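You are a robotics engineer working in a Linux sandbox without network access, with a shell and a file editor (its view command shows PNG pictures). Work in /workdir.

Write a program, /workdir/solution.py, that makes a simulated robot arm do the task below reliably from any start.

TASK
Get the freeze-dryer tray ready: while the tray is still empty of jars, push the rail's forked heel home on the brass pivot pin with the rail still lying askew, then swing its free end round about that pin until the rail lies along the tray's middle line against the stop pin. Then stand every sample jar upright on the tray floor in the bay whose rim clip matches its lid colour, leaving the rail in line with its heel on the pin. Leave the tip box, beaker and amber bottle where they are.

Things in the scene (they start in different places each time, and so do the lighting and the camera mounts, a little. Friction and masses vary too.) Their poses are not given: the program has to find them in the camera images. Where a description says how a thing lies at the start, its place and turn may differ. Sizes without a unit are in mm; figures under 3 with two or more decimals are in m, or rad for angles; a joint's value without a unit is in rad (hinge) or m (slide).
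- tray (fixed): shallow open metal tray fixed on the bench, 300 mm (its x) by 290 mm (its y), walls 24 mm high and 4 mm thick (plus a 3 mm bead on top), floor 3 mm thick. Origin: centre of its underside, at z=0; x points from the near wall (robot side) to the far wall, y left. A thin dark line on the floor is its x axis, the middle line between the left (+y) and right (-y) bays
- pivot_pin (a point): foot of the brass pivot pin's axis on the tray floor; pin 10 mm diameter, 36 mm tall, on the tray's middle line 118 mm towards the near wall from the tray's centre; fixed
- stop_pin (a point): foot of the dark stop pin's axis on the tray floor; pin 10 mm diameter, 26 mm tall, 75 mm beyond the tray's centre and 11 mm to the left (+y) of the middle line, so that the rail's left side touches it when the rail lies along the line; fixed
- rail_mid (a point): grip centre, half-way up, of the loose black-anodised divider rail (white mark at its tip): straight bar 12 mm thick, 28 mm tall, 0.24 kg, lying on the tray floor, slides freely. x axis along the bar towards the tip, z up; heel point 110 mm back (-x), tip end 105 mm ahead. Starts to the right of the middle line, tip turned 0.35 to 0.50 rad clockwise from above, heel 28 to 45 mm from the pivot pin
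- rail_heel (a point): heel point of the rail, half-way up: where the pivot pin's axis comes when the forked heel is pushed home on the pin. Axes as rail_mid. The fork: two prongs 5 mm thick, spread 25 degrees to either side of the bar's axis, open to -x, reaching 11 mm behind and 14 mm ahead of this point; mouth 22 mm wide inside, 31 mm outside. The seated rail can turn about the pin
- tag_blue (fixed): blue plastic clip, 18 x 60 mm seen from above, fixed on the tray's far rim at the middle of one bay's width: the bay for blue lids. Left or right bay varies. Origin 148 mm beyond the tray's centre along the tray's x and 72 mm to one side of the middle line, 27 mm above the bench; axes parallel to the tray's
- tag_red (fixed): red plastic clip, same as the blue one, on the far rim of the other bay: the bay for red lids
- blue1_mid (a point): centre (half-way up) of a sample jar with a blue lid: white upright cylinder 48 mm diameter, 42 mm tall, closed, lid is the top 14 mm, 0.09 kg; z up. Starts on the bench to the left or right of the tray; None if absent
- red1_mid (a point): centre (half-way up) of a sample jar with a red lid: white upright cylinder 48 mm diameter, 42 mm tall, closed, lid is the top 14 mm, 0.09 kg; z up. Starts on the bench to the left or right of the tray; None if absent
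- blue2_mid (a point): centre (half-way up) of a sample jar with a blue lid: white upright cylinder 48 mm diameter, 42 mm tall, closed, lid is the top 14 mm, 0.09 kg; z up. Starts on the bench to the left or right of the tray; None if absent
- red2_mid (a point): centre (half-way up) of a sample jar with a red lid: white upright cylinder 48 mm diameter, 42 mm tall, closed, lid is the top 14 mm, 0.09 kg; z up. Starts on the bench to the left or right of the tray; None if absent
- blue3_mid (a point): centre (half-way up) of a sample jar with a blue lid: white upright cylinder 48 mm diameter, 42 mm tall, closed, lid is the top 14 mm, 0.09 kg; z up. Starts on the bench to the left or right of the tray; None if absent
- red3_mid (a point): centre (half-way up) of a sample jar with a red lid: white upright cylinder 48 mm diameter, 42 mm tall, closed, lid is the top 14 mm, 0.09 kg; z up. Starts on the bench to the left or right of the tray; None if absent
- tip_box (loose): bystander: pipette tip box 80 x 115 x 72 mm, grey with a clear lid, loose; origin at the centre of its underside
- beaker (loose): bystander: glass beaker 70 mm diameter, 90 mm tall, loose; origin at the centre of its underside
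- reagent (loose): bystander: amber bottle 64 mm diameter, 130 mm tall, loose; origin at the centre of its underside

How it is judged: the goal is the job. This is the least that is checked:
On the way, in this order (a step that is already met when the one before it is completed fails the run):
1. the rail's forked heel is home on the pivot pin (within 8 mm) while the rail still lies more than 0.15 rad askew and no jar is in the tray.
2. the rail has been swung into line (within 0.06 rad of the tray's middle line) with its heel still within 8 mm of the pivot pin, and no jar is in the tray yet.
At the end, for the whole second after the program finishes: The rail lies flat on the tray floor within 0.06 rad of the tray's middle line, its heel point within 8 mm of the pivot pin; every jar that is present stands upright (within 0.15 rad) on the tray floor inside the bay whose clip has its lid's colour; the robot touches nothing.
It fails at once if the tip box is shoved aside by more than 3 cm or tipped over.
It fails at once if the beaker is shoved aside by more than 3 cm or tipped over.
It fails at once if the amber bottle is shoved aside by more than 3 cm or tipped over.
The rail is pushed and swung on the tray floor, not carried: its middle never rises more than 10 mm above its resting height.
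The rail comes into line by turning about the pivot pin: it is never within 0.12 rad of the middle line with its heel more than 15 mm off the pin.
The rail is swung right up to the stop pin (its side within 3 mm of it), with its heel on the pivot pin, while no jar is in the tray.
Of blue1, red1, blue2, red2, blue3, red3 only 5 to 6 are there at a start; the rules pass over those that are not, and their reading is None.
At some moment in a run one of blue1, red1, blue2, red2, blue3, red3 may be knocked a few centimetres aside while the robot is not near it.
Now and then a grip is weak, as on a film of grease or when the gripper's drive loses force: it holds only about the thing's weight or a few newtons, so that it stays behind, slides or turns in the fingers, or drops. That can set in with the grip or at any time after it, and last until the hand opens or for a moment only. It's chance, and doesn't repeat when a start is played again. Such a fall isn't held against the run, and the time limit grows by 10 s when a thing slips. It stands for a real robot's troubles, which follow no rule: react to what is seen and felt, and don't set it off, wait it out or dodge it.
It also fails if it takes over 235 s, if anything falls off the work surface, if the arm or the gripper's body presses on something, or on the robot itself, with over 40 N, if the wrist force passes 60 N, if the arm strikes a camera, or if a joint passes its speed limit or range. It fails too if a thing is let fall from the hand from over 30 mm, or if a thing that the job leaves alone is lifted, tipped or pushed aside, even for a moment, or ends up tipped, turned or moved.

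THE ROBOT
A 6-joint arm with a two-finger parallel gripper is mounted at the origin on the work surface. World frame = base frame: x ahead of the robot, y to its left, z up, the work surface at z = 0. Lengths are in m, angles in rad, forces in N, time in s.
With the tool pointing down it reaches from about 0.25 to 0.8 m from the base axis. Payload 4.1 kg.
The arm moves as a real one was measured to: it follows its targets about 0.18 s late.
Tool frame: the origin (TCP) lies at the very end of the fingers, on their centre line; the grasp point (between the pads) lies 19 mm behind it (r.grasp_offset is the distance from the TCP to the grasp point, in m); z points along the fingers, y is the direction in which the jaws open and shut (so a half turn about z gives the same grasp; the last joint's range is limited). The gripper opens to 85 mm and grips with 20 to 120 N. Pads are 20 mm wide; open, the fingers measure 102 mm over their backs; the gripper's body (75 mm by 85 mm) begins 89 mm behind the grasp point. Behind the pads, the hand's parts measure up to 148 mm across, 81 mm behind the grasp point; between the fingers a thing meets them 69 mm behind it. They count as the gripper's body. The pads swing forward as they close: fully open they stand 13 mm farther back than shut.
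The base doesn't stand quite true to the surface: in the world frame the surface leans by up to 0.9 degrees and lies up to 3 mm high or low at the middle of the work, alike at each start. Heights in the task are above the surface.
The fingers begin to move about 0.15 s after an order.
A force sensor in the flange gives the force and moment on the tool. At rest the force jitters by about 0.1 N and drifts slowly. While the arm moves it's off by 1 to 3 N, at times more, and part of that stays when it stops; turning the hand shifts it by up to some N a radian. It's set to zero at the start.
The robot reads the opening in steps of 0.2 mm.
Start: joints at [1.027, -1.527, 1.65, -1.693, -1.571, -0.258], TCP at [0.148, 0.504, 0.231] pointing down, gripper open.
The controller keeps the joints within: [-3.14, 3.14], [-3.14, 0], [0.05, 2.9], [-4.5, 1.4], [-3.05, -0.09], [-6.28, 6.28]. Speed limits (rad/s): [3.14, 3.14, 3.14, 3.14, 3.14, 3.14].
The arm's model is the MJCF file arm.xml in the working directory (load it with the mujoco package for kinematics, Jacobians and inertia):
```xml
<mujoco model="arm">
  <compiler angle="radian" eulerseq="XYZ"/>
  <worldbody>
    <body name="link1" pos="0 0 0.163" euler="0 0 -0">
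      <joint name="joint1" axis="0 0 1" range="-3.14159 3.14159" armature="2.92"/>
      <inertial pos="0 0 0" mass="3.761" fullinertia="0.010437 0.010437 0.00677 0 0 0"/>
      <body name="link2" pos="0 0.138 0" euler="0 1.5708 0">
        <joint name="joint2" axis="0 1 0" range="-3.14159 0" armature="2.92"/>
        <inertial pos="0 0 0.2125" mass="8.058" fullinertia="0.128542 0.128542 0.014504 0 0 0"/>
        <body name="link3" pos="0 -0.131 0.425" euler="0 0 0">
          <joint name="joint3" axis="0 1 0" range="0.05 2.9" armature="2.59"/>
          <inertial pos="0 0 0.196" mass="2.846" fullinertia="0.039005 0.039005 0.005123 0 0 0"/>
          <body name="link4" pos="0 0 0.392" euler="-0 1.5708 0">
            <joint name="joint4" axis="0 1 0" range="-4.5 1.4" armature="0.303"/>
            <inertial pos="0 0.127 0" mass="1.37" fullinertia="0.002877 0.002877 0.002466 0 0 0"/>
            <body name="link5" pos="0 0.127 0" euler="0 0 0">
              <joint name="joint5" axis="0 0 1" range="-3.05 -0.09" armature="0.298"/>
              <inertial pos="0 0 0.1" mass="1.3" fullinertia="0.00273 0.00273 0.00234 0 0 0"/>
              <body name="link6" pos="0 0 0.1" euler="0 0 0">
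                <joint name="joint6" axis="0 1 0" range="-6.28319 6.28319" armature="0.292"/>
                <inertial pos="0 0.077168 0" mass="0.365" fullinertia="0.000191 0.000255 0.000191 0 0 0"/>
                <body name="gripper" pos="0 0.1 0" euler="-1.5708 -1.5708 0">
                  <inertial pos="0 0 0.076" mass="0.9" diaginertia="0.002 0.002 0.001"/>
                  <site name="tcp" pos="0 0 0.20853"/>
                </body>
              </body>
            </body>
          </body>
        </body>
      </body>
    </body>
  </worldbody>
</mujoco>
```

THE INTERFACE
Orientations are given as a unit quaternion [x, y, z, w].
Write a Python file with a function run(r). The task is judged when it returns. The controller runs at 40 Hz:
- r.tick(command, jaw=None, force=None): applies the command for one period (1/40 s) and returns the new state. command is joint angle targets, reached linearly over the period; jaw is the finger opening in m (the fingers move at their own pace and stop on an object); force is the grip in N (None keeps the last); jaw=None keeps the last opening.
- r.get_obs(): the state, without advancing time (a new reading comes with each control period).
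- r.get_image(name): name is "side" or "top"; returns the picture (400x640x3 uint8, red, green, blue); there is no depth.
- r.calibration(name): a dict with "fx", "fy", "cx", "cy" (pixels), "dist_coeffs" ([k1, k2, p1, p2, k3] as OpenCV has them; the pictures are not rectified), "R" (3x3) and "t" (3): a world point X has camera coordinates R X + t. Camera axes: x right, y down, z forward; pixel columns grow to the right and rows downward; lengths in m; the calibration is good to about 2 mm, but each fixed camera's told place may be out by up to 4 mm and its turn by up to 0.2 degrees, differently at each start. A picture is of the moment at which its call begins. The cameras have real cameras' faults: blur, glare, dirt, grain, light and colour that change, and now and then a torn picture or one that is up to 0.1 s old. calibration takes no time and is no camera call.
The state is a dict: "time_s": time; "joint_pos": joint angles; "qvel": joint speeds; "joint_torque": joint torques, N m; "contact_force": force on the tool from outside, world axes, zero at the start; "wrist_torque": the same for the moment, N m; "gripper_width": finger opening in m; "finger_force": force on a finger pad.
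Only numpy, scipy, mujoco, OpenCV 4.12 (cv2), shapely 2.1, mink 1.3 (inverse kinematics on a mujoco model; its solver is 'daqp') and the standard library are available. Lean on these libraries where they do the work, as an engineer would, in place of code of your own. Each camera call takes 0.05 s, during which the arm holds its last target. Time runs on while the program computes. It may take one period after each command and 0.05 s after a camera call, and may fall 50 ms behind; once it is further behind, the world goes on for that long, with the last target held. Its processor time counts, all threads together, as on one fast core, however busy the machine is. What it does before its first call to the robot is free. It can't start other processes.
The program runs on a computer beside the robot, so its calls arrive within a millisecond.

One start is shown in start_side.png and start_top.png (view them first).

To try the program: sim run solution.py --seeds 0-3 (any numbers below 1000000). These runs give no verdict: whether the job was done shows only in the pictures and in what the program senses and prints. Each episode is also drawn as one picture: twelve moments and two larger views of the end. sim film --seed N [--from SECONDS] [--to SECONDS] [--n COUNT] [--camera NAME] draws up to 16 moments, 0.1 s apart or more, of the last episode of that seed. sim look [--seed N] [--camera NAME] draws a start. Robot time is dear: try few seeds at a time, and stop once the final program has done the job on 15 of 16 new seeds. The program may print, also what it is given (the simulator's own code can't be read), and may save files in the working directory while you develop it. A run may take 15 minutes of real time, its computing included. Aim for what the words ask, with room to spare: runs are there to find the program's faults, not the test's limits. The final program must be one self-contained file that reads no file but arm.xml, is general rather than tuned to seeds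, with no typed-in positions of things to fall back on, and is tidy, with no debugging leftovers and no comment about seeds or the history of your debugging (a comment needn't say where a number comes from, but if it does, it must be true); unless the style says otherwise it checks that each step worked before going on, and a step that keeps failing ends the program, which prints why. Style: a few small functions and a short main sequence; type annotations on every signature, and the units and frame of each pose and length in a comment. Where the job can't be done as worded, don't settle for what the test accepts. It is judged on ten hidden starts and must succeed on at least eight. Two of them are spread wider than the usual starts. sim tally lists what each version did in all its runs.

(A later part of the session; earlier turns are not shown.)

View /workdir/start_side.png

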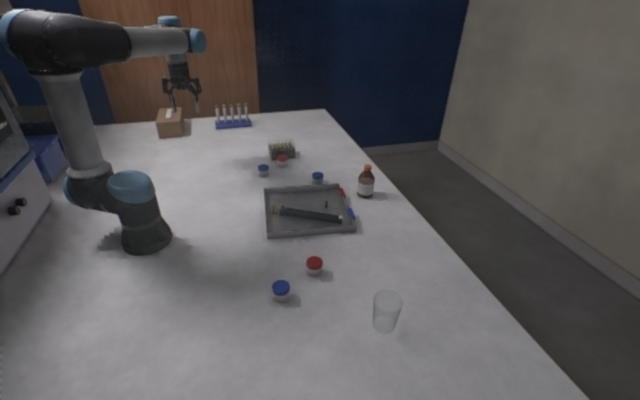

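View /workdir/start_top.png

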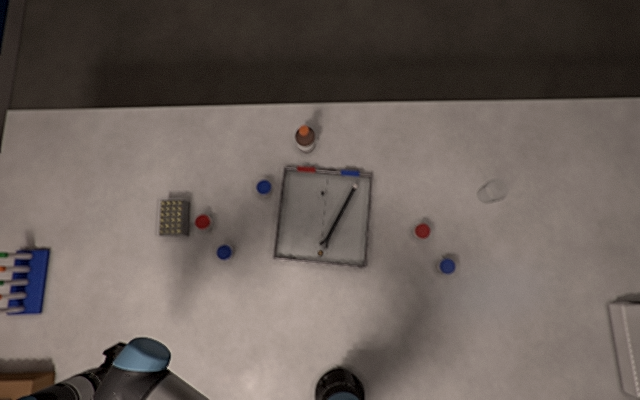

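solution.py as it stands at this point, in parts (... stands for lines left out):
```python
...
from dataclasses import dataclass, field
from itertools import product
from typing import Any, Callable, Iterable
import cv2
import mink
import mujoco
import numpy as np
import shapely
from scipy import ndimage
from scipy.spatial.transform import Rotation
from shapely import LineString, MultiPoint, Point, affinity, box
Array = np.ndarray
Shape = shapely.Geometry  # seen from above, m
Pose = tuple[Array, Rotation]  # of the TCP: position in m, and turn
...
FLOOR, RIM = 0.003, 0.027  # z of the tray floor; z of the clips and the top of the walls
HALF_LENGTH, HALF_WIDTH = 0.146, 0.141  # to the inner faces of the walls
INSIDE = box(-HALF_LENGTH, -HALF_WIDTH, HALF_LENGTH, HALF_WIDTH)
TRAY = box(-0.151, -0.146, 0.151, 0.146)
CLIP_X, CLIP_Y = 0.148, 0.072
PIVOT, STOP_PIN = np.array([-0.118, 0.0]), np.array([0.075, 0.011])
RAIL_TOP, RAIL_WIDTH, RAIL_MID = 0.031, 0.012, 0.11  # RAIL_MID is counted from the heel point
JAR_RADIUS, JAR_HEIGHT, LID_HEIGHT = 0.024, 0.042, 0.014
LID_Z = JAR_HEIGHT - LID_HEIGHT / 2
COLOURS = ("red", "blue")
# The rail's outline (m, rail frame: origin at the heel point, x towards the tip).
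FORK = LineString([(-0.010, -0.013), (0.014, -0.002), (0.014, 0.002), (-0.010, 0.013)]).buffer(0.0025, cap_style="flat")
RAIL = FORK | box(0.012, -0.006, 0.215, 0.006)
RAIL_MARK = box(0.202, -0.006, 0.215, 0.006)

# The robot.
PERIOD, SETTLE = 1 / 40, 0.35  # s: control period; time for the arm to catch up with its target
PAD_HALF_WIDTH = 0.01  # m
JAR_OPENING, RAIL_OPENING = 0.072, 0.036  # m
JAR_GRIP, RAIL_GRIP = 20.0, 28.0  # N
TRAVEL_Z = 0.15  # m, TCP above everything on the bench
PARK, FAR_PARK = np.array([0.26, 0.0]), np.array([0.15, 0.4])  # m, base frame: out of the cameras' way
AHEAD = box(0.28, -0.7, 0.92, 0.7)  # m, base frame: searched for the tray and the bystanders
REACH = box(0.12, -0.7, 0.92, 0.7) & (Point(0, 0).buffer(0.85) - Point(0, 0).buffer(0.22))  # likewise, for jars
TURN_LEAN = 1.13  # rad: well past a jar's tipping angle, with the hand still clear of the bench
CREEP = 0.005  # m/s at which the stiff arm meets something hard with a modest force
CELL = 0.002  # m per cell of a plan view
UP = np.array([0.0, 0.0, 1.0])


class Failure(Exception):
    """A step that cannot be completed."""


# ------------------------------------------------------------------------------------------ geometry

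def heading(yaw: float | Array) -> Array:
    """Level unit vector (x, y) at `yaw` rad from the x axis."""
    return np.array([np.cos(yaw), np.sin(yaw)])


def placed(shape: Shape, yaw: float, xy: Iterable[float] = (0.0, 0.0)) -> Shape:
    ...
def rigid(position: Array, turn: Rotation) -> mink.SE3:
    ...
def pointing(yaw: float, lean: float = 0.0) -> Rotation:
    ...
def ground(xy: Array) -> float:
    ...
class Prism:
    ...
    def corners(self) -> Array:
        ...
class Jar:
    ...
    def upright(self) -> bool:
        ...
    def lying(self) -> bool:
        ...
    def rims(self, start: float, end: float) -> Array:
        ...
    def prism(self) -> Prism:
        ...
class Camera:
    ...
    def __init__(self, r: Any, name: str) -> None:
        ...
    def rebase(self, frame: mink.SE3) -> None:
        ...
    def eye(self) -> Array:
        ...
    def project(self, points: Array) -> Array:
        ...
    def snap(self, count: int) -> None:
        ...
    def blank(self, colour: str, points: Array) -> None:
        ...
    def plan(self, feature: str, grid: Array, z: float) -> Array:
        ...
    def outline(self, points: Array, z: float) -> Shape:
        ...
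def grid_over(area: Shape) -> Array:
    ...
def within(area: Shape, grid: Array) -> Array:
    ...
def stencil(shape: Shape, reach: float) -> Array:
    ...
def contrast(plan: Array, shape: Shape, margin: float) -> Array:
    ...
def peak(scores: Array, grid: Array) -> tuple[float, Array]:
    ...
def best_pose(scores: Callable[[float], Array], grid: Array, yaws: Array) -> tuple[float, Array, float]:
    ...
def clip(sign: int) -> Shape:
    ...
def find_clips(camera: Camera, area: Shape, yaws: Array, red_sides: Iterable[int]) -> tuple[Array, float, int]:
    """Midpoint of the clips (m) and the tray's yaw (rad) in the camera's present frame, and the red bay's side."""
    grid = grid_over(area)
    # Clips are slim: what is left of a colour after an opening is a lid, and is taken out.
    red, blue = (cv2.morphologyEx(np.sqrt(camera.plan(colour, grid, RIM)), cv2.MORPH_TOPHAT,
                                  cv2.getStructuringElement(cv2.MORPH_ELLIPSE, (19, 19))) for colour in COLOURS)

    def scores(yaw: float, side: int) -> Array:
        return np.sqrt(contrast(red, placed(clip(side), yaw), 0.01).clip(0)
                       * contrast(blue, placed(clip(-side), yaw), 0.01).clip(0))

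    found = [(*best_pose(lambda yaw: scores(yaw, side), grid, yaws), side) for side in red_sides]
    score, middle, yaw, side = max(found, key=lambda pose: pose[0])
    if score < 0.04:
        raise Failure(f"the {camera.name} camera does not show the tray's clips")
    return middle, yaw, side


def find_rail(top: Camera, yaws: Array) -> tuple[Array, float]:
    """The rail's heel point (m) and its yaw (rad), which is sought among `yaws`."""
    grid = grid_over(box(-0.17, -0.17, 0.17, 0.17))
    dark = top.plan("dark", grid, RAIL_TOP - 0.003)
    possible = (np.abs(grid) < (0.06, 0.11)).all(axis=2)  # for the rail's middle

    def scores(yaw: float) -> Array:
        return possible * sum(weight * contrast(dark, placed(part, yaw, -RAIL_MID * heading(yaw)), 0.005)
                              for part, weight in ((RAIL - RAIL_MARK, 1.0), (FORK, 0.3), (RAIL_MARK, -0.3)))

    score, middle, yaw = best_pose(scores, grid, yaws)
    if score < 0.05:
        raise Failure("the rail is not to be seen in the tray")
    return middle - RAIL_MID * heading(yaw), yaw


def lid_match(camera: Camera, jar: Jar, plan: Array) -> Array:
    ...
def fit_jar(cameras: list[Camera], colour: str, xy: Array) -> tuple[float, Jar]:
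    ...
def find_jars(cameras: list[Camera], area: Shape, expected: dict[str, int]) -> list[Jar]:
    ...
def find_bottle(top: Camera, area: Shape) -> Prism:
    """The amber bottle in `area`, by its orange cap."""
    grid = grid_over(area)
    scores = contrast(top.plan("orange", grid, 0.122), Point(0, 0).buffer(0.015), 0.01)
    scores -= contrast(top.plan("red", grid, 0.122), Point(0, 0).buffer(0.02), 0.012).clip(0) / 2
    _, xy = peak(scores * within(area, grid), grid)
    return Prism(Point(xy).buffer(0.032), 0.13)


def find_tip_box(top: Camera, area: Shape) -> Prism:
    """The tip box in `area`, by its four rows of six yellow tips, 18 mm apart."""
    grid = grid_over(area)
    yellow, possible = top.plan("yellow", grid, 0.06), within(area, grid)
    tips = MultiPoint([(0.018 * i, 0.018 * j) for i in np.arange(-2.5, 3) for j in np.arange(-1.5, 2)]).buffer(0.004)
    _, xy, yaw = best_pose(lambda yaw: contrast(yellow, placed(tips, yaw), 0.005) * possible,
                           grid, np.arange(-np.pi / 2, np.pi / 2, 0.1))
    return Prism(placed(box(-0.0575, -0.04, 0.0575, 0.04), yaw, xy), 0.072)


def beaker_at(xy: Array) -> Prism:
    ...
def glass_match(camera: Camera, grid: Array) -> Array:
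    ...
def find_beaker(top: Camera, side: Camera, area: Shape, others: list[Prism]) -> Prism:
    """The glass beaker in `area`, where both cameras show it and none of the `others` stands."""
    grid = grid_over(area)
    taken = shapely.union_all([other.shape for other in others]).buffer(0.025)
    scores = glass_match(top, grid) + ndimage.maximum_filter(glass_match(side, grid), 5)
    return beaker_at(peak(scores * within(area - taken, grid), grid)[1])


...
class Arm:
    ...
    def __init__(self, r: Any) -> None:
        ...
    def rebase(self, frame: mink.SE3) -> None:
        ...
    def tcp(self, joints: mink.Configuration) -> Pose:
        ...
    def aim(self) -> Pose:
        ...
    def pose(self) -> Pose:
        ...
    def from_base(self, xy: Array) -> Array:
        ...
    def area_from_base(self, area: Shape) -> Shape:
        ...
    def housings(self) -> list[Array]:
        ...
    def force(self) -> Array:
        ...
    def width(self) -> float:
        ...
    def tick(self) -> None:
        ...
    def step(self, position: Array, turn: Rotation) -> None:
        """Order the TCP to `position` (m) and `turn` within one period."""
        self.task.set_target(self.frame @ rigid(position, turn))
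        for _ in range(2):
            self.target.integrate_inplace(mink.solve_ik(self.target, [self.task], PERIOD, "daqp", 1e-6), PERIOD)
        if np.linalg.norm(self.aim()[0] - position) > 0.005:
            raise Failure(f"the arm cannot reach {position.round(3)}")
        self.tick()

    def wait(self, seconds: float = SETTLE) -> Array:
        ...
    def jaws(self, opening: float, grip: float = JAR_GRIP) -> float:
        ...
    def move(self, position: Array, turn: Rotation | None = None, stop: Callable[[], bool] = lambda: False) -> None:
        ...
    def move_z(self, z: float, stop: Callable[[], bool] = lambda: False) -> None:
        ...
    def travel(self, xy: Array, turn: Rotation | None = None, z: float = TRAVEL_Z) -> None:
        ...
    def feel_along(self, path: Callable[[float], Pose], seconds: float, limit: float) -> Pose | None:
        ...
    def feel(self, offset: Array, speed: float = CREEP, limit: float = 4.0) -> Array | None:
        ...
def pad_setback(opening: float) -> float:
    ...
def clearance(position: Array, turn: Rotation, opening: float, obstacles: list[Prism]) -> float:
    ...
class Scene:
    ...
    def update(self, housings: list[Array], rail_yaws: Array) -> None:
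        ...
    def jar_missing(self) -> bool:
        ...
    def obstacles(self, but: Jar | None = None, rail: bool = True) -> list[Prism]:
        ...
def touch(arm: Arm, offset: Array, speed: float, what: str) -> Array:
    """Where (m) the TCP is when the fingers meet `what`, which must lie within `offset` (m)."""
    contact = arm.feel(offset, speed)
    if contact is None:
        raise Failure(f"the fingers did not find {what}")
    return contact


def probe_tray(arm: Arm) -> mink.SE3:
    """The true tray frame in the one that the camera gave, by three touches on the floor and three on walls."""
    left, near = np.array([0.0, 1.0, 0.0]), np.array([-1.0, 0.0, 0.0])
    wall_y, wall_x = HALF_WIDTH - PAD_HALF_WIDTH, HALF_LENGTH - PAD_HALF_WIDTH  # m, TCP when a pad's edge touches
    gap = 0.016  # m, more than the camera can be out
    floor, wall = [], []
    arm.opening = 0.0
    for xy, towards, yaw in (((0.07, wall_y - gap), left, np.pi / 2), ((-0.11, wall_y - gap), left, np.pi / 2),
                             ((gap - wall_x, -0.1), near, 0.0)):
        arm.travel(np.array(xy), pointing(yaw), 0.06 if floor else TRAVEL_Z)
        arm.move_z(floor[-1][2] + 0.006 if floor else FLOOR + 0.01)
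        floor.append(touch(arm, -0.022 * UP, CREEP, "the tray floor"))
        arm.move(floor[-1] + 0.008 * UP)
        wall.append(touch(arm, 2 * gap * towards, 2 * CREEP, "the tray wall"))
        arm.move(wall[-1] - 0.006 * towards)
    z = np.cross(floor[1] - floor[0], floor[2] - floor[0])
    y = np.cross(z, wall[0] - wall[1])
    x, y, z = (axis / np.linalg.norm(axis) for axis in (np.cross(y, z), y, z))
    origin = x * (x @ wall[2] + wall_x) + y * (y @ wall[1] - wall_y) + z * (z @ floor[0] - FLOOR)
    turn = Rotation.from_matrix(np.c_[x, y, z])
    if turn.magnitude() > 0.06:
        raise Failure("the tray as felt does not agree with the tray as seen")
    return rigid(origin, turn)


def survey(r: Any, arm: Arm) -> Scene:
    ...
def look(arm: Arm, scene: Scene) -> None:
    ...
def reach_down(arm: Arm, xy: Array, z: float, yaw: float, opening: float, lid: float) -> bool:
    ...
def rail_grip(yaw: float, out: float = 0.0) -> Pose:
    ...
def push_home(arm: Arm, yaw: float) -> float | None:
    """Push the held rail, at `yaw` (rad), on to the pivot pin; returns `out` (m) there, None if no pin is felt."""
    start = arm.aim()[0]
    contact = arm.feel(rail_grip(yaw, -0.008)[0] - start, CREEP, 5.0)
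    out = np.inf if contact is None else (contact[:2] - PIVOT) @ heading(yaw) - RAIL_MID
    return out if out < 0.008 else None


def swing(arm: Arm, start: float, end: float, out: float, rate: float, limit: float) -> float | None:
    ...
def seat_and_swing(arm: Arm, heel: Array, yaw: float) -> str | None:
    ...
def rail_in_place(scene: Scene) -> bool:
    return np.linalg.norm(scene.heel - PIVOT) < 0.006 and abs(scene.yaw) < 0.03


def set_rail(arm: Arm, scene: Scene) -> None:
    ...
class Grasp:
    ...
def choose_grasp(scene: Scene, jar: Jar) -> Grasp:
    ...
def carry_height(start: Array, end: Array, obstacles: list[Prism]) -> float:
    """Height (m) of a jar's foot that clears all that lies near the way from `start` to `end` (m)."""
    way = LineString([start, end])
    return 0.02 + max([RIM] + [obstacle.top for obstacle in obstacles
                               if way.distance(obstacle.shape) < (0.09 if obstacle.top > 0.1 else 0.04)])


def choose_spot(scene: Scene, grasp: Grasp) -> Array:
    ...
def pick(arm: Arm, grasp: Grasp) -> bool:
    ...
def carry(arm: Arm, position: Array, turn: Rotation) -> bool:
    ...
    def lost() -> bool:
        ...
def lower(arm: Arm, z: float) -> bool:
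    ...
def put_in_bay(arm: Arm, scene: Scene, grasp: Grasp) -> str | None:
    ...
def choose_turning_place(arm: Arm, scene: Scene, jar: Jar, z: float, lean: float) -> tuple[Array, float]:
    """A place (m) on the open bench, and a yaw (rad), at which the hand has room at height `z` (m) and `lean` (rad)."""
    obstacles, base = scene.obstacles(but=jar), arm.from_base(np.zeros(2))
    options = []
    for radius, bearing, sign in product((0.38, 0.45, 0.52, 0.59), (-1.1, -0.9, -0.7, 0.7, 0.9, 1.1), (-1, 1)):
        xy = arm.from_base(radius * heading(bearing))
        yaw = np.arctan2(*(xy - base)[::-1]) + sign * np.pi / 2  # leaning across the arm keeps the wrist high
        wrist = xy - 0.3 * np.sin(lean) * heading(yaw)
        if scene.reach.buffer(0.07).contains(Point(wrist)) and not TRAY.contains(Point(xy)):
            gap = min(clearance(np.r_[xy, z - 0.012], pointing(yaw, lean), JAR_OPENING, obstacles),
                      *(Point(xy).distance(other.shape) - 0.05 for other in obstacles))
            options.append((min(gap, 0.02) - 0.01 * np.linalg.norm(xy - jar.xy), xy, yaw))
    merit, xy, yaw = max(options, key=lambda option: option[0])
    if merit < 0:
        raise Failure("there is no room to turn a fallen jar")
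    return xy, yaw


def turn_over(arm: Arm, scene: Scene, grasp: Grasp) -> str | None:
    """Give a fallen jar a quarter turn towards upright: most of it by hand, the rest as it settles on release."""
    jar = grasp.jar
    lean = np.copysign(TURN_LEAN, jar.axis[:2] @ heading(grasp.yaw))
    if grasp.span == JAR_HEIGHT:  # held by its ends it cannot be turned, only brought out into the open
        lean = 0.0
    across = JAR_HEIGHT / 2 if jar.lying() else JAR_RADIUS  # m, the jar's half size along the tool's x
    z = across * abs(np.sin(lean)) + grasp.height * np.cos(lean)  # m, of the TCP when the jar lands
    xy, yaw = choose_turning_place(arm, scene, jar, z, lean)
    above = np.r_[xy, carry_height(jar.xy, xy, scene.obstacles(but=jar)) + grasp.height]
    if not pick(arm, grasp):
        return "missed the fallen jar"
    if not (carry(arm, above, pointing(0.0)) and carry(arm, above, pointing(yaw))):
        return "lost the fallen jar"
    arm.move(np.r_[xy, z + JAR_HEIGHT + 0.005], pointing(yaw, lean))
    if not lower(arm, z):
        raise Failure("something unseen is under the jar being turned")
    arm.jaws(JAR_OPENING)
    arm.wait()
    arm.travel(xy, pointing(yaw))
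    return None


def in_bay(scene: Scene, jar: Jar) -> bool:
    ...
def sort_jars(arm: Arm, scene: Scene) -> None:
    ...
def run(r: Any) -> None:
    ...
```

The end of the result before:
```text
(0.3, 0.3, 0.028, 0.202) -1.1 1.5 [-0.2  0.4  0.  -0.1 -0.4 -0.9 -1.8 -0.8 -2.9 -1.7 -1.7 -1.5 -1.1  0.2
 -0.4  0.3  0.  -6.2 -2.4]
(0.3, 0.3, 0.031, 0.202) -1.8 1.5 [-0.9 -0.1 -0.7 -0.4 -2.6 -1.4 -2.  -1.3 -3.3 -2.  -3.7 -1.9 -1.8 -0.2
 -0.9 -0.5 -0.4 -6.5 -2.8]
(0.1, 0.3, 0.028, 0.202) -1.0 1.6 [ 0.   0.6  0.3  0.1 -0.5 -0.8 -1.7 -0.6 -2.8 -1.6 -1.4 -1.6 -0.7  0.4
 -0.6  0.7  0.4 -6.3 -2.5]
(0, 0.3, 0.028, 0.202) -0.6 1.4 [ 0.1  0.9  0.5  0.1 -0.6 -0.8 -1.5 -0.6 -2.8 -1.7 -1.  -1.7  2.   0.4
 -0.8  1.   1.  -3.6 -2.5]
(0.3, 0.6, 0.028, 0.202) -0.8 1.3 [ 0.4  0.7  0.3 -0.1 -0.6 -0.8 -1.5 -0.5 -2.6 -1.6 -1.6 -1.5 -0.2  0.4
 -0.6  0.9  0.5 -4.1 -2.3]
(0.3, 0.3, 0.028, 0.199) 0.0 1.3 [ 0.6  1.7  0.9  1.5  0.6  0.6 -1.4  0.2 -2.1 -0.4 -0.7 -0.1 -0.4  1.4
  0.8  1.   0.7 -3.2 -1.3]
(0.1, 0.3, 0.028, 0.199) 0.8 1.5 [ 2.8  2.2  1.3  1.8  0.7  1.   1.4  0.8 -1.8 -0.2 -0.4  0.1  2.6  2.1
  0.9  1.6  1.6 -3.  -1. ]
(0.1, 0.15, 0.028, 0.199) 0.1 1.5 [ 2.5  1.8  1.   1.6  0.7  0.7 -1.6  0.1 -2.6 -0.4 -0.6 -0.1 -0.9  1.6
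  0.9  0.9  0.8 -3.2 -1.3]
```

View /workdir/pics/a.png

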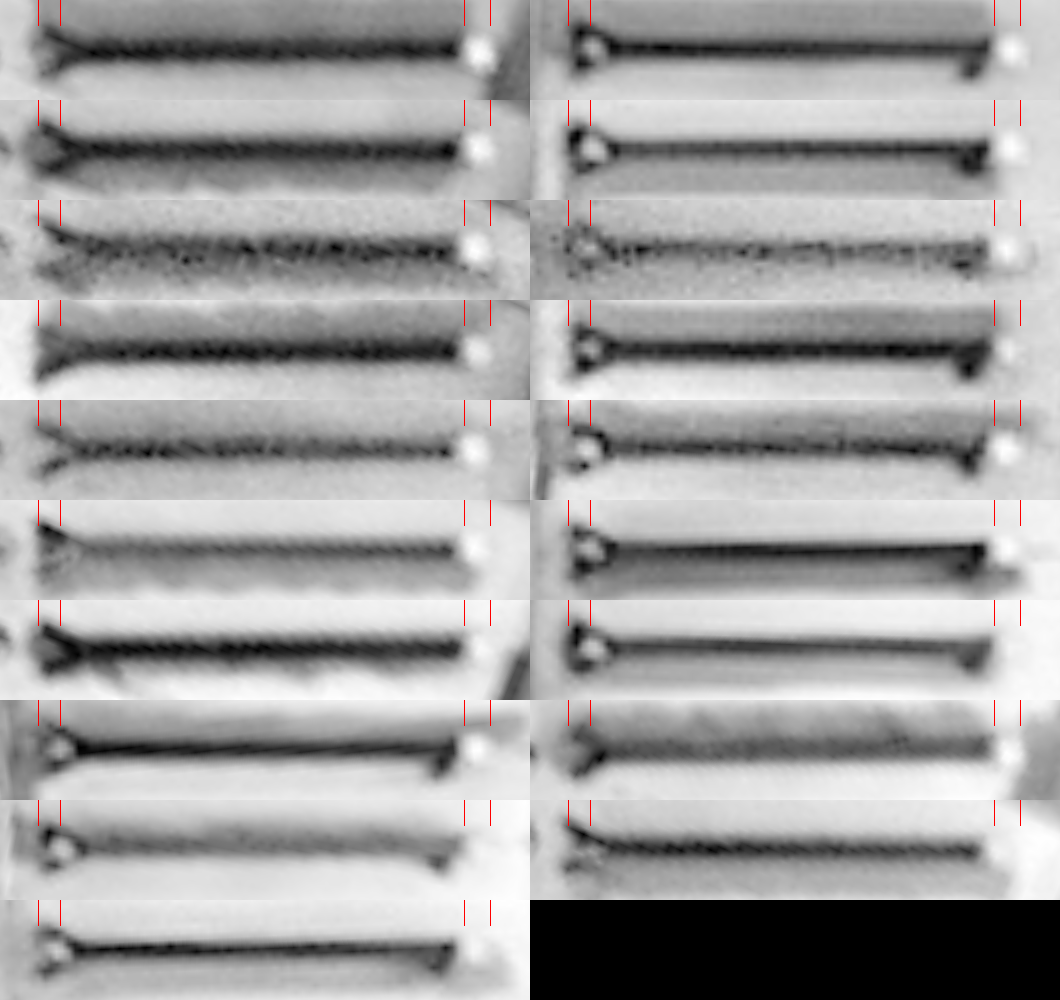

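```bash
cd /workdir; python3 - <<'E'
s=open('solution.py').read()
def rep(a,b,n=1):
    global s
    assert s.count(a)==n,(a,s.count(a)); s=s.replace(a,b)
rep("box(0.202,","box(0.199,");rep("(RAIL_MARK, -0.3)","(RAIL_MARK, -0.5)")
rep("rail_grip(yaw, -0.008)","rail_grip(yaw, -0.011)")
rep('''    return np.linalg.norm(scene.heel - PIVOT) < 0.006 and abs(scene.yaw) < 0.03''','''    """Whether the rail is seen in line with its heel on the pin."""
    ahead, aside = scene.heel - PIVOT
    return np.hypot(max(ahead, 0.0), aside) < 0.006 and abs(scene.yaw) < 0.03  # the fork cannot pass the pin''')
rep('''    return 0.02 + max([RIM] + [obstacle.top for obstacle in obstacles
                               if way.distance(obstacle.shape) < (0.09 if obstacle.top > 0.1 else 0.04)])''','''    berth = np.interp([obstacle.top for obstacle in obstacles], (0.05, 0.07, 0.09, 0.11), (0.04, 0.05, 0.05, 0.095))
    near = [obstacle.top for obstacle, least in zip(obstacles, berth) if way.distance(obstacle.shape) < least]
    return max([RIM] + near) + 0.02''')
rep('''that clears all that lies near the way from `start` to `end` (m)."""''','''that clears the way from `start` to `end` (m); the hand is wider higher up."""''')
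rep('''# ------------------------------------------------------------------------------------------ geometry
''','''def require(condition: bool, otherwise: str) -> None:
    if not condition:
        raise Failure(otherwise)


# ------------------------------------------------------------------------------------------ geometry
''')
import re
for a,b in [('if score < 0.04:\n        raise Failure(','require(score > 0.04, '),('if score < 0.05:\n        raise Failure(','require(score > 0.05, '),
 ('if np.linalg.norm(self.aim()[0] - position) > 0.005:\n            raise Failure(','require(np.linalg.norm(self.aim()[0] - position) < 0.005, '),
 ('if contact is None:\n        raise Failure(','require(contact is not None, '),('if turn.magnitude() > 0.06:\n        raise Failure(','require(turn.magnitude() < 0.06, '),
 ('if merit < 0:\n        raise Failure(','require(merit > 0, '),('if not lower(arm, z):\n        raise Failure(','require(lower(arm, z), ')]: rep(a,b)
rep('''    _, xy = peak(scores * within(area, grid), grid)
''','''    score, xy = peak(scores * within(area, grid), grid)
    require(score > 0.01, "the amber bottle is not to be seen")
''')
rep('''    _, xy, yaw = best_pose(lambda yaw: contrast(yellow, placed(tips, yaw), 0.005) * possible,
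                           grid, np.arange(-np.pi / 2, np.pi / 2, 0.1))
''','''    score, xy, yaw = best_pose(lambda yaw: contrast(yellow, placed(tips, yaw), 0.005) * possible,
                               grid, np.arange(-np.pi / 2, np.pi / 2, 0.1))
    require(score > 0.008, "the tip box is not to be seen")
''')
rep('''    return beaker_at(peak(scores * within(area - taken, grid), grid)[1])''','''    score, xy = peak(scores * within(area - taken, grid), grid)
    require(score > 0.25, "the beaker is not to be seen")
    return beaker_at(xy)''')
rep('''    scores -= contrast(top.plan("red", grid, 0.122), Point(0, 0).buffer(0.02), 0.012).clip(0) / 2
''','''    scores -= contrast(top.plan("red", grid, 0.122), Point(0, 0).buffer(0.02), 0.012).clip(0) / 2  # not a red lid
''')
open('solution.py','w').write(s)
E
sed -i 's/print(i,len(sc.jars),.*/print(i,len(sc.jars),(np.array(sc.bystanders[0].shape.centroid.coords[0])*100).round(),RQ[-1:],end=" | ")/; s/^A=\[\];/RQ=[];pk=S.peak;fb=S.find_bottle\ndef fb2(*a):\n    S.peak=lambda *x:(RQ.append(round(pk(*x)[0],2)),pk(*x))[1]\n    o=fb(*a);S.peak=pk;return o\nS.find_bottle=fb2\nA=[];/' off2.py; python3 off2.py; echo; awk 'length>120{print FILENAME": "FNR}' solution.py; sed -n '330,800p' solution.py
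```

```text
0 5 [23. -6.] [0.16] | 1 6 [24. -3.] [0.11] | 2 6 [25. -6.] [0.15] | 3 5 [25. -7.] [0.16] | 4 6 [24.  2.] [0.07] | 5 5 [25.  1.] [0.13] | 6 5 [23. 10.] [0.17] | 7 5 [29. -4.] [0.12] | 8 5 [25. -9.] [0.14] | 9 5 [21. -5.] [0.1] | 10 5 [27.  4.] [0.1] | 11 6 [23.  3.] [0.03] | 12 6 [22. 16.] [0.14] | 13 6 [24. 18.] [0.09] | 14 6 [27.  2.] [0.09] | 15 6 [26. -8.] [0.15] | 16 5 [24. 13.] [0.04] | 17 6 [23.  1.] [0.1] | 18 6 [ 28. -17.] [0.13] | 19 5 [ 27. -12.] [0.08] | 20 6 [26. -8.] [0.09] | 21 6 [28. -9.] [0.2] | 22 5 [ 32. -10.] [0.09] | 23 5 [ 27. -16.] [0.13] | 24 6 [22. -0.] [0.19] | 25 6 [ 28. -12.] [0.05] | 26 6 [27. 21.] [0.08] | 27 6 [23.  3.] [0.17] | 28 6 [24. 14.] [0.14] | 29 6 [25.  9.] [0.06] | 30 5 [22. -4.] [0.14] | 31 6 [27. -9.] [0.05] | 32 5 [26.  3.] [0.18] | 33 6 [27.  1.] [0.09] | 34 6 [28. -7.] [0.11] | 35 6 [ 24. -18.] [0.06] | 
    require(score > 0.01, "the amber bottle is not to be seen")
    return Prism(Point(xy).buffer(0.032), 0.13)


def find_tip_box(top: Camera, area: Shape) -> Prism:
    """The tip box in `area`, by its four rows of six yellow tips, 18 mm apart."""
    grid = grid_over(area)
    yellow, possible = top.plan("yellow", grid, 0.06), within(area, grid)
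    tips = MultiPoint([(0.018 * i, 0.018 * j) for i in np.arange(-2.5, 3) for j in np.arange(-1.5, 2)]).buffer(0.004)
    score, xy, yaw = best_pose(lambda yaw: contrast(yellow, placed(tips, yaw), 0.005) * possible,
                               grid, np.arange(-np.pi / 2, np.pi / 2, 0.1))
    require(score > 0.008, "the tip box is not to be seen")
    return Prism(placed(box(-0.0575, -0.04, 0.0575, 0.04), yaw, xy), 0.072)


def beaker_at(xy: Array) -> Prism:
    """The beaker standing at `xy` (m)."""
    return Prism(Point(xy).buffer(0.035), 0.09)


def glass_match(camera: Camera, grid: Array) -> Array:
    """For each place on `grid` (m), how like the beaker's faint silhouette the picture is there."""
    z, tile, reach = 0.045, 60, 50  # m, cells, cells; the silhouette is drawn anew for each tile
    dark = cv2.GaussianBlur(camera.plan("dark", grid, z), (0, 0), 1)
    detail = dark - cv2.GaussianBlur(dark, (0, 0), 5)
    solid = ndimage.maximum_filter(np.abs(detail), 13) > 0.14
    detail = np.pad(detail * ~solid, reach)
    scores = np.zeros(grid.shape[:2], np.float32)
    for row in range(0, grid.shape[0], tile):
        for column in range(0, grid.shape[1], tile):
            cells = np.s_[row:row + tile, column:column + tile]
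            xy = grid[cells].mean(axis=(0, 1))
            body = stencil(affinity.translate(camera.outline(beaker_at(xy).corners(), z), *-xy), reach * CELL)
            scores[cells] = cv2.matchTemplate(detail[row:row + tile + 2 * reach, column:column + tile + 2 * reach],
                                              body - cv2.GaussianBlur(body, (0, 0), 5), cv2.TM_CCOEFF_NORMED)
    return scores


def find_beaker(top: Camera, side: Camera, area: Shape, others: list[Prism]) -> Prism:
    """The glass beaker in `area`, where both cameras show it and none of the `others` stands."""
    grid = grid_over(area)
    taken = shapely.union_all([other.shape for other in others]).buffer(0.025)
    scores = glass_match(top, grid) + ndimage.maximum_filter(glass_match(side, grid), 5)
    score, xy = peak(scores * within(area - taken, grid), grid)
    require(score > 0.25, "the beaker is not to be seen")
    return beaker_at(xy)


# -------------------------------------------------------------------------------------------- moving

class Arm:
    """Cartesian motion of the TCP. Its frame is the base frame at first, then the tray frame."""

    def __init__(self, r: Any) -> None:
        model = mujoco.MjModel.from_xml_path("arm.xml")
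        self.target, self.actual = mink.Configuration(model), mink.Configuration(model)
        self.task = mink.FrameTask("tcp", "site", position_cost=1.0, orientation_cost=1.0)
        self.frame = mink.SE3.identity()  # given in the base frame
        self.r, self.state = r, r.get_obs()
        self.target.update(self.state["joint_pos"])
        self.opening, self.grip = self.width(), JAR_GRIP  # as ordered: m, N

    def rebase(self, frame: mink.SE3) -> None:
        """Take poses in `frame`, which is given in the present frame, from now on."""
        self.frame = self.frame @ frame

    def tcp(self, joints: mink.Configuration) -> Pose:
        pose = self.frame.inverse() @ joints.get_transform_frame_to_world("tcp", "site")
        return pose.translation(), Rotation.from_matrix(pose.rotation().as_matrix())

    def aim(self) -> Pose:
        """The pose last ordered."""
        return self.tcp(self.target)

    def pose(self) -> Pose:
        """The pose measured."""
        self.actual.update(self.state["joint_pos"])
        return self.tcp(self.actual)

    def from_base(self, xy: Array) -> Array:
        """The place (m) on the bench that is at `xy` (m) in the base frame."""
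        return self.frame.inverse().apply(np.r_[xy, 0.0])[:2]

    def area_from_base(self, area: Shape) -> Shape:
        """The part of the bench that is `area` in the base frame."""
        return shapely.transform(area, lambda ring: np.array([self.from_base(xy) for xy in ring]))

    def housings(self) -> list[Array]:
        """Corners (8, 3; m) of a cube round each joint housing and round the hand."""
        cube = 0.085 * np.array(list(product((-1, 1), repeat=3)))
        joints = [self.frame.inverse().apply(origin) + cube for origin in self.target.data.xpos[1:]]
        return joints + [self.aim()[0] + 0.08 * UP + cube]

    def force(self) -> Array:
        """Force on the tool (N), with the sensor's offset still in it."""
        return self.frame.rotation().as_matrix().T @ self.state["contact_force"]

    def width(self) -> float:
        """Measured finger opening (m)."""
        return self.state["gripper_width"]

    def tick(self) -> None:
        self.state = self.r.tick(self.target.q, jaw=self.opening, force=self.grip)

    def step(self, position: Array, turn: Rotation) -> None:
        """Order the TCP to `position` (m) and `turn` within one period."""
        self.task.set_target(self.frame @ rigid(position, turn))
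        for _ in range(2):
            self.target.integrate_inplace(mink.solve_ik(self.target, [self.task], PERIOD, "daqp", 1e-6), PERIOD)
        require(np.linalg.norm(self.aim()[0] - position) < 0.005, f"the arm cannot reach {position.round(3)}")
        self.tick()

    def wait(self, seconds: float = SETTLE) -> Array:
        """Hold still; returns the mean force (N) of the last 0.1 s."""
        forces = []
        for _ in range(round(seconds / PERIOD)):
            self.tick()
            forces.append(self.force())
        return np.mean(forces[-4:], axis=0)

    def jaws(self, opening: float, grip: float = JAR_GRIP) -> float:
        """Order `opening` (m) with `grip` (N) and wait for the fingers to stop; returns the opening reached (m)."""
        self.opening, self.grip = opening, grip
        self.wait(0.25)
        for _ in range(20):
            before = self.width()
            self.wait(0.1)
            if abs(self.width() - before) < 0.0003:
                break
        return self.width()

    def move(self, position: Array, turn: Rotation | None = None, stop: Callable[[], bool] = lambda: False) -> None:
        """Go smoothly and straight to `position` (m) and `turn`; breaks off when `stop` says so."""
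        start, start_turn = self.aim()
        spin = np.zeros(3) if turn is None else (turn * start_turn.inv()).as_rotvec()
        length = np.linalg.norm(position - start)
        if length < 0.0001 and np.linalg.norm(spin) < 0.001:
            return
        seconds = max(3.6 * length, 2 * np.sqrt(length), 0.7 * np.linalg.norm(spin) + 2.4 * length, 0.2)
        for t in np.linspace(0, 1, int(seconds / PERIOD) + 1)[1:]:
            if stop():
                return
            s = t * t * (3 - 2 * t)
            self.step(start + s * (position - start), Rotation.from_rotvec(s * spin) * start_turn)

    def move_z(self, z: float, stop: Callable[[], bool] = lambda: False) -> None:
        """Go straight up or down to the height `z` (m)."""
        self.move(np.r_[self.aim()[0][:2], z], stop=stop)

    def travel(self, xy: Array, turn: Rotation | None = None, z: float = TRAVEL_Z) -> None:
        """Rise to `z` (m) if below it, then go to that height over `xy` (m)."""
        if self.aim()[0][2] < z - 0.001:
            self.move_z(z)
        self.move(np.r_[xy, z], turn)

    def feel_along(self, path: Callable[[float], Pose], seconds: float, limit: float) -> Pose | None:
        """Follow the nearly straight `path` from 0 to 1 until `limit` (N) opposes it; returns the pose then."""
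        chord = path(1.0)[0] - path(0.0)[0]
        length = np.linalg.norm(chord) + 1e-9
        back, stride = -chord / length, length * PERIOD / seconds  # unit vector; m per period
        zero = self.wait()
        for t in np.arange(PERIOD, seconds + SETTLE, PERIOD):
            self.step(*path(min(t / seconds, 1.0)))
            push = self.force() - zero
            if push @ back > limit or np.linalg.norm(push) > 30:
                position, turn = self.pose()
                for give in (0.001, 0.001, 0.001, 0.0002):  # m; the first few check the arm's run-on
                    self.step(position + (stride + give) * back, turn)
                return position, turn
        return None

    def feel(self, offset: Array, speed: float = CREEP, limit: float = 4.0) -> Array | None:
        """Go straight by `offset` (m) at `speed` (m/s); returns where (m) the TCP was if `limit` (N) is met."""
        start, turn = self.aim()
        contact = self.feel_along(lambda s: (start + s * offset, turn), np.linalg.norm(offset) / speed + PERIOD, limit)
        return None if contact is None else contact[0]


def pad_setback(opening: float) -> float:
    """How far (m) the fingertips stand behind the TCP at `opening` (m)."""
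    return 0.013 * (opening / 0.085) ** 2.7


def clearance(position: Array, turn: Rotation, opening: float, obstacles: list[Prism]) -> float:
    """Least level gap (m) from the hand, at `position` (m) and `turn` and open by `opening` (m), to `obstacles`."""
    # Pads, finger links, knuckles, body and wrist as boxes (m, tool frame): half x, half y, from and to -z.
    parts = ((0.011, opening / 2 + 0.009, pad_setback(2 * JAR_RADIUS), 0.038),
             (0.02, opening / 2 + 0.025, 0.038, 0.06), (0.02, 0.074, 0.06, 0.105),
             (0.04, 0.06, 0.105, 0.21), (0.07, 0.16, 0.21, 0.38))
    gaps = [1.0]
    for half_x, half_y, near, far in parts:
        corners = position + turn.apply([(x, y, -z) for x in (-half_x, half_x) for y in (-half_y, half_y)
                                         for z in (near, far)])
        in_reach = [obstacle.shape for obstacle in obstacles if obstacle.top > corners[:, 2].min() - 0.002]
        gaps.extend(shapely.distance(shapely.multipoints(corners[:, :2]).convex_hull, in_reach))
    return min(gaps)


# ------------------------------------------------------------------------------------ the work place

@dataclass
class Scene:
    """What is known of the things."""
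    top: Camera
    side: Camera
    bay: dict[str, int]  # the sign of y of each colour's bay
    reach: Shape  # where jars can be picked up
    bystanders: list[Prism]  # the amber bottle first
    jars: list[Jar] = field(default_factory=list)
    counts: dict[str, int] = field(default_factory=lambda: dict.fromkeys(COLOURS, 0))  # most jars seen at once
    heel: Array = field(default_factory=lambda: np.zeros(2))  # the rail's heel point, m
    yaw: float = 0.0  # of the rail, rad
    set_down: list[Array] = field(default_factory=list)  # where jars were stood on the tray floor, m

    def update(self, housings: list[Array], rail_yaws: Array) -> None:
        """Find the rail, with a yaw among `rail_yaws` (rad), and the jars in the latest pictures."""
        for camera in (self.top, self.side):  # first wipe out all that is red or blue without being a lid
            for colour, corners in product(COLOURS, housings):
                camera.blank(colour, corners)
            camera.blank("red", Prism(self.bystanders[0].shape.buffer(0.005), 0.14).corners())
            for colour, sign in self.bay.items():
                corners = Prism(placed(clip(sign).buffer(0.003), 0, (CLIP_X, 0)), RIM + 0.003).corners()
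                camera.blank(colour, np.maximum(corners, (-1, -1, RIM - 0.008)))
        self.heel, self.yaw = find_rail(self.top, rail_yaws)
        area = self.reach - shapely.union_all([thing.shape for thing in self.bystanders])
        self.jars = find_jars([self.top, self.side], area, self.counts)
        for colour in COLOURS:
            self.counts[colour] = max(self.counts[colour], sum(jar.colour == colour for jar in self.jars))

    def jar_missing(self) -> bool:
        return len(self.jars) < max(5, sum(self.counts.values()))

    def obstacles(self, but: Jar | None = None, rail: bool = True) -> list[Prism]:
        """All that stands on the bench, except the jar `but`, and the rail unless `rail`."""
        fixed = [Prism(TRAY - INSIDE, RIM), Prism(Point(PIVOT).buffer(0.005), 0.039),
                 Prism(Point(STOP_PIN).buffer(0.005), 0.029)]
        fixed += [Prism(placed(clip(sign), 0, (CLIP_X, 0)), RIM + 0.004) for sign in (-1, 1)]
        fixed += [Prism(placed(RAIL, self.yaw, self.heel), RAIL_TOP)] if rail else []
        return fixed + self.bystanders + [jar.prism() for jar in self.jars if jar is not but]


def touch(arm: Arm, offset: Array, speed: float, what: str) -> Array:
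    """Where (m) the TCP is when the fingers meet `what`, which must lie within `offset` (m)."""
    contact = arm.feel(offset, speed)
    require(contact is not None, f"the fingers did not find {what}")
    return contact


def probe_tray(arm: Arm) -> mink.SE3:
    """The true tray frame in the one that the camera gave, by three touches on the floor and three on walls."""
    left, near = np.array([0.0, 1.0, 0.0]), np.array([-1.0, 0.0, 0.0])
    wall_y, wall_x = HALF_WIDTH - PAD_HALF_WIDTH, HALF_LENGTH - PAD_HALF_WIDTH  # m, TCP when a pad's edge touches
    gap = 0.016  # m, more than the camera can be out
    floor, wall = [], []
    arm.opening = 0.0
    for xy, towards, yaw in (((0.07, wall_y - gap), left, np.pi / 2), ((-0.11, wall_y - gap), left, np.pi / 2),
                             ((gap - wall_x, -0.1), near, 0.0)):
        arm.travel(np.array(xy), pointing(yaw), 0.06 if floor else TRAVEL_Z)
        arm.move_z(floor[-1][2] + 0.006 if floor else FLOOR + 0.01)
        floor.append(touch(arm, -0.022 * UP, CREEP, "the tray floor"))
        arm.move(floor[-1] + 0.008 * UP)
        wall.append(touch(arm, 2 * gap * towards, 2 * CREEP, "the tray wall"))
        arm.move(wall[-1] - 0.006 * towards)
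    z = np.cross(floor[1] - floor[0], floor[2] - floor[0])
    y = np.cross(z, wall[0] - wall[1])
    x, y, z = (axis / np.linalg.norm(axis) for axis in (np.cross(y, z), y, z))
    origin = x * (x @ wall[2] + wall_x) + y * (y @ wall[1] - wall_y) + z * (z @ floor[0] - FLOOR)
    turn = Rotation.from_matrix(np.c_[x, y, z])
    require(turn.magnitude() < 0.06, "the tray as felt does not agree with the tray as seen")
    return rigid(origin, turn)


def survey(r: Any, arm: Arm) -> Scene:
    """Find the tray by sight and by touch, set the cameras true by it, and find everything else."""
    top, side = Camera(r, "top"), Camera(r, "side")
    top.snap(7)
    side.snap(7)
    middle, yaw, red_side = find_clips(top, AHEAD, np.arange(-0.6, 0.61, 0.06), (1, -1))
    arm.rebase(rigid(np.r_[middle - CLIP_X * heading(yaw), 0.0], Rotation.from_euler("z", yaw)))
    arm.rebase(probe_tray(arm))
    for camera in (top, side):
        camera.rebase(arm.frame)
        middle = find_clips(camera, Point(CLIP_X, 0).buffer(0.13), np.array([-0.01, 0.01]), [red_side])[0]
        camera.centre += camera.project(np.r_[middle, RIM]) - camera.project(np.array([CLIP_X, 0, RIM]))
    bench = arm.area_from_base(AHEAD) - TRAY.buffer(0.02)
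    bystanders = [find_bottle(top, bench), find_tip_box(top, bench)]
    scene = Scene(top, side, {"red": red_side, "blue": -red_side}, arm.area_from_base(REACH), bystanders)
    scene.update([], np.arange(-0.8, 0.0, 0.04))
    scene.bystanders.append(find_beaker(top, side, bench, scene.obstacles()))
    return scene


def look(arm: Arm, scene: Scene) -> None:
    """Take the arm out of the cameras' way and bring `scene` up to date."""
    arm.travel(arm.from_base(PARK), pointing(0.0))
    for park in (PARK, FAR_PARK):
        arm.travel(arm.from_base(park))
        arm.wait(0.2)
        scene.top.snap(3)
        scene.side.snap(3)
        scene.update(arm.housings(), np.arange(min(scene.yaw, 0.0) - 0.3, 0.05, 0.04))
        if not scene.jar_missing():
            break
    arm.travel(arm.from_base(PARK))


def reach_down(arm: Arm, xy: Array, z: float, yaw: float, opening: float, lid: float) -> bool:
    """Bring the open hand down to `xy`, `z` (m), feeling its way past the height `lid` (m); False if it is blocked."""
    arm.opening = opening
    arm.travel(xy, pointing(yaw))
    arm.move_z(lid - pad_setback(opening) + 0.003)
    if arm.feel(-0.006 * UP, 1.4 * CREEP) is not None:
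        return False
    arm.move_z(z)
    arm.wait(0.2)
    return True


# ------------------------------------------------------------------------------------------ the rail

def rail_grip(yaw: float, out: float = 0.0) -> Pose:
    """The hand on the rail's middle, with the rail at `yaw` (rad) and its heel `out` m short of the pivot pin."""
    return np.r_[PIVOT + (RAIL_MID + out) * heading(yaw), FLOOR + 0.008], pointing(yaw)


def push_home(arm: Arm, yaw: float) -> float | None:
    """Push the held rail, at `yaw` (rad), on to the pivot pin; returns `out` (m) there, None if no pin is felt."""
    start = arm.aim()[0]
    contact = arm.feel(rail_grip(yaw, -0.011)[0] - start, CREEP, 5.0)
    out = np.inf if contact is None else (contact[:2] - PIVOT) @ heading(yaw) - RAIL_MID
    return out if out < 0.008 else None


def swing(arm: Arm, start: float, end: float, out: float, rate: float, limit: float) -> float | None:
    """Swing the held rail from yaw `start` to `end` (rad) at `rate` (rad/s); returns the yaw if `limit` (N) is met."""
    contact = arm.feel_along(lambda s: rail_grip(start + s * (end - start), out + 0.0008),
                             abs(end - start) / rate + PERIOD, limit)
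    return None if contact is None else contact[1].as_euler("ZYX")[0]


def seat_and_swing(arm: Arm, heel: Array, yaw: float) -> str | None:
    """Push the held rail home from `heel` (m), `yaw` (rad), then swing it to the stop pin; returns any fault."""
    out = (heel - PIVOT) @ heading(yaw)
    for ahead in (0.02, 0.009):  # m: fork in line with the pin, then nearly on it
        if out > ahead and arm.feel(rail_grip(yaw, ahead)[0] - arm.aim()[0], 0.02, 10.0) is not None:
            return "the rail ran into something"
    # The heel is felt for again before the rail comes near the middle line, in case it slid in the fingers.
    for stage in (-0.18, -0.015):
        if yaw < stage:
            if (out := push_home(arm, yaw)) is None:
                return "the heel was not felt on the pivot pin"
            if swing(arm, yaw, stage, out, 0.15, 15.0) is not None:
                return "the swing was blocked"
            yaw = stage
    if (out := push_home(arm, yaw)) is None:
        return "the heel was not felt on the pivot pin"
    stopped = swing(arm, yaw, 0.025, out, 0.025, 5.0)
    return "the stop pin was not felt" if stopped is None or stopped < -0.008 else None


def rail_in_place(scene: Scene) -> bool:
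    """Whether the rail is seen in line with its heel on the pin."""
    ahead, aside = scene.heel - PIVOT
    return np.hypot(max(ahead, 0.0), aside) < 0.006 and abs(scene.yaw) < 0.03  # the fork cannot pass the pin


def set_rail(arm: Arm, scene: Scene) -> None:
    """Seat the rail and swing it into line, until both the hand and the camera say that it is there."""
    for _ in range(4):
        middle, z = scene.heel + RAIL_MID * heading(scene.yaw), rail_grip(0.0)[0][2]
        yaw = min(scene.yaw, 0.0)  # the stop pin allows no more
        if clearance(np.r_[middle, z], pointing(yaw), RAIL_OPENING, scene.obstacles(rail=False)) <= 0:
            fault = "there is no room to grip the rail"
        elif not reach_down(arm, middle, z, yaw, RAIL_OPENING, RAIL_TOP):
            fault = "the way down to the rail was blocked"
        elif not -0.005 < arm.jaws(0.0, RAIL_GRIP) - RAIL_WIDTH < 0.002:
            fault = "the fingers did not close on the rail"
        else:
            fault = seat_and_swing(arm, scene.heel, yaw)
        arm.jaws(RAIL_OPENING)
        look(arm, scene)
        if fault is None and rail_in_place(scene):
            return
        print(fault or "the rail is not seen in its place")
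    raise Failure("the rail could not be set")


# ------------------------------------------------------------------------------------------ the jars

@dataclass
class Grasp:
    jar: Jar
    yaw: float  # rad, as `pointing` takes it
    height: float  # of the TCP above what the jar rests on, m
    span: float  # of the jar between the pads, m
    gap: float  # from the open hand to the nearest other thing, m


def choose_grasp(scene: Scene, jar: Jar) -> Grasp:
    """The grasp of `jar` with most room, of the first kind that has enough."""
    if jar.lying():  # across its barrel, else by its ends
        along = np.arctan2(jar.axis[1], jar.axis[0])
        kinds = [([(along + np.pi / 2) % np.pi - np.pi / 2], 0.008, 2 * JAR_RADIUS),
                 ([along % np.pi - np.pi / 2], 0.008, JAR_HEIGHT)]
    else:  # deep, else with the fingertips above the walls and the rail
        kinds = [(np.arange(-6, 6) * np.pi / 12, height, 2 * JAR_RADIUS) for height in (0.012, 0.028)]
    obstacles, best = scene.obstacles(but=jar), []
    for yaws, height, span in kinds:
        position = np.r_[jar.xy, ground(jar.xy) + height]
        grasps = [Grasp(jar, yaw, height, span, clearance(position, pointing(yaw), JAR_OPENING, obstacles))
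                  for yaw in yaws]
        best.append(max(grasps, key=lambda grasp: min(grasp.gap, 0.03) - 0.002 * abs(grasp.yaw)))
    return max(best, key=lambda grasp: min(grasp.gap, 0.004))


def carry_height(start: Array, end: Array, obstacles: list[Prism]) -> float:
    """Height (m) of a jar's foot that clears the way from `start` to `end` (m); the hand is wider higher up."""
    way = LineString([start, end])
    berth = np.interp([obstacle.top for obstacle in obstacles], (0.05, 0.07, 0.09, 0.11), (0.04, 0.05, 0.05, 0.095))
    near = [obstacle.top for obstacle, least in zip(obstacles, berth) if way.distance(obstacle.shape) < least]
    return max([RIM] + near) + 0.02


def choose_spot(scene: Scene, grasp: Grasp) -> Array:
    """A free spot (m) in the jar's bay, by choice one of three in a row, and with nothing tall on the way."""
    jar, obstacles = grasp.jar, scene.obstacles(but=grasp.jar)
    row = [(x, 0.075) for x in (0.095, 0.0, -0.095)]
    anywhere = [(x, y) for x in np.linspace(-0.11, 0.11, 12) for y in (0.055, 0.075, 0.095)]
    for spots, least in ((row, 0.012), (anywhere, 0.008), (anywhere, 0.002)):
        free = [xy for xy in np.array(spots) * (1, scene.bay[jar.colour])
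                if clearance(np.r_[xy, FLOOR + 0.012], pointing(0.0), JAR_OPENING, obstacles) > least
                and min(Point(xy).distance(other.shape) for other in obstacles) > JAR_RADIUS + least]
        if free:
            return min(free, key=lambda xy: 10 * carry_height(jar.xy, xy, obstacles) - np.linalg.norm(xy - jar.xy))
    raise Failure(f"there is no room in the {jar.colour} bay")


def pick(arm: Arm, grasp: Grasp) -> bool:
    """Close the fingers on the jar; False if they were blocked or do not hold it across its middle."""
    jar = grasp.jar
    return (reach_down(arm, jar.xy, ground(jar.xy) + grasp.height, grasp.yaw, JAR_OPENING, jar.prism().top)
            and -0.004 < arm.jaws(0.0) - grasp.span < 0.004)


def carry(arm: Arm, position: Array, turn: Rotation) -> bool:
    """Lift the held jar to the height of `position` (m) and take it there; False if it is lost on the way."""
    def lost() -> bool:
        return arm.width() < 0.015

    arm.move_z(position[2], lost)
    arm.wait(0.1)
    arm.move(position, turn, lost)
    return not lost()


def lower(arm: Arm, z: float) -> bool:
    """Lower the held jar until it rests, as it should with the TCP at `z` (m); False if it is on top of something."""
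    while arm.aim()[0][2] > z + 0.004:
        early = arm.feel((z + 0.003 - arm.aim()[0][2]) * UP, 0.025) is not None
        if early and arm.feel(-0.004 * UP) is not None:  # felt twice: the jar has slid down, or the spot is taken
            return arm.aim()[0][2] < z + 0.03
    arm.feel((z - 0.002 - arm.aim()[0][2]) * UP)
    return True


def put_in_bay(arm: Arm, scene: Scene, grasp: Grasp) -> str | None:
    """Take an upright jar to its bay. Returns what went wrong, if anything."""
    jar, spot = grasp.jar, choose_spot(scene, grasp)
    z = carry_height(jar.xy, spot, scene.obstacles(but=jar)) + grasp.height
    if not pick(arm, grasp):
        return "missed the jar"
```

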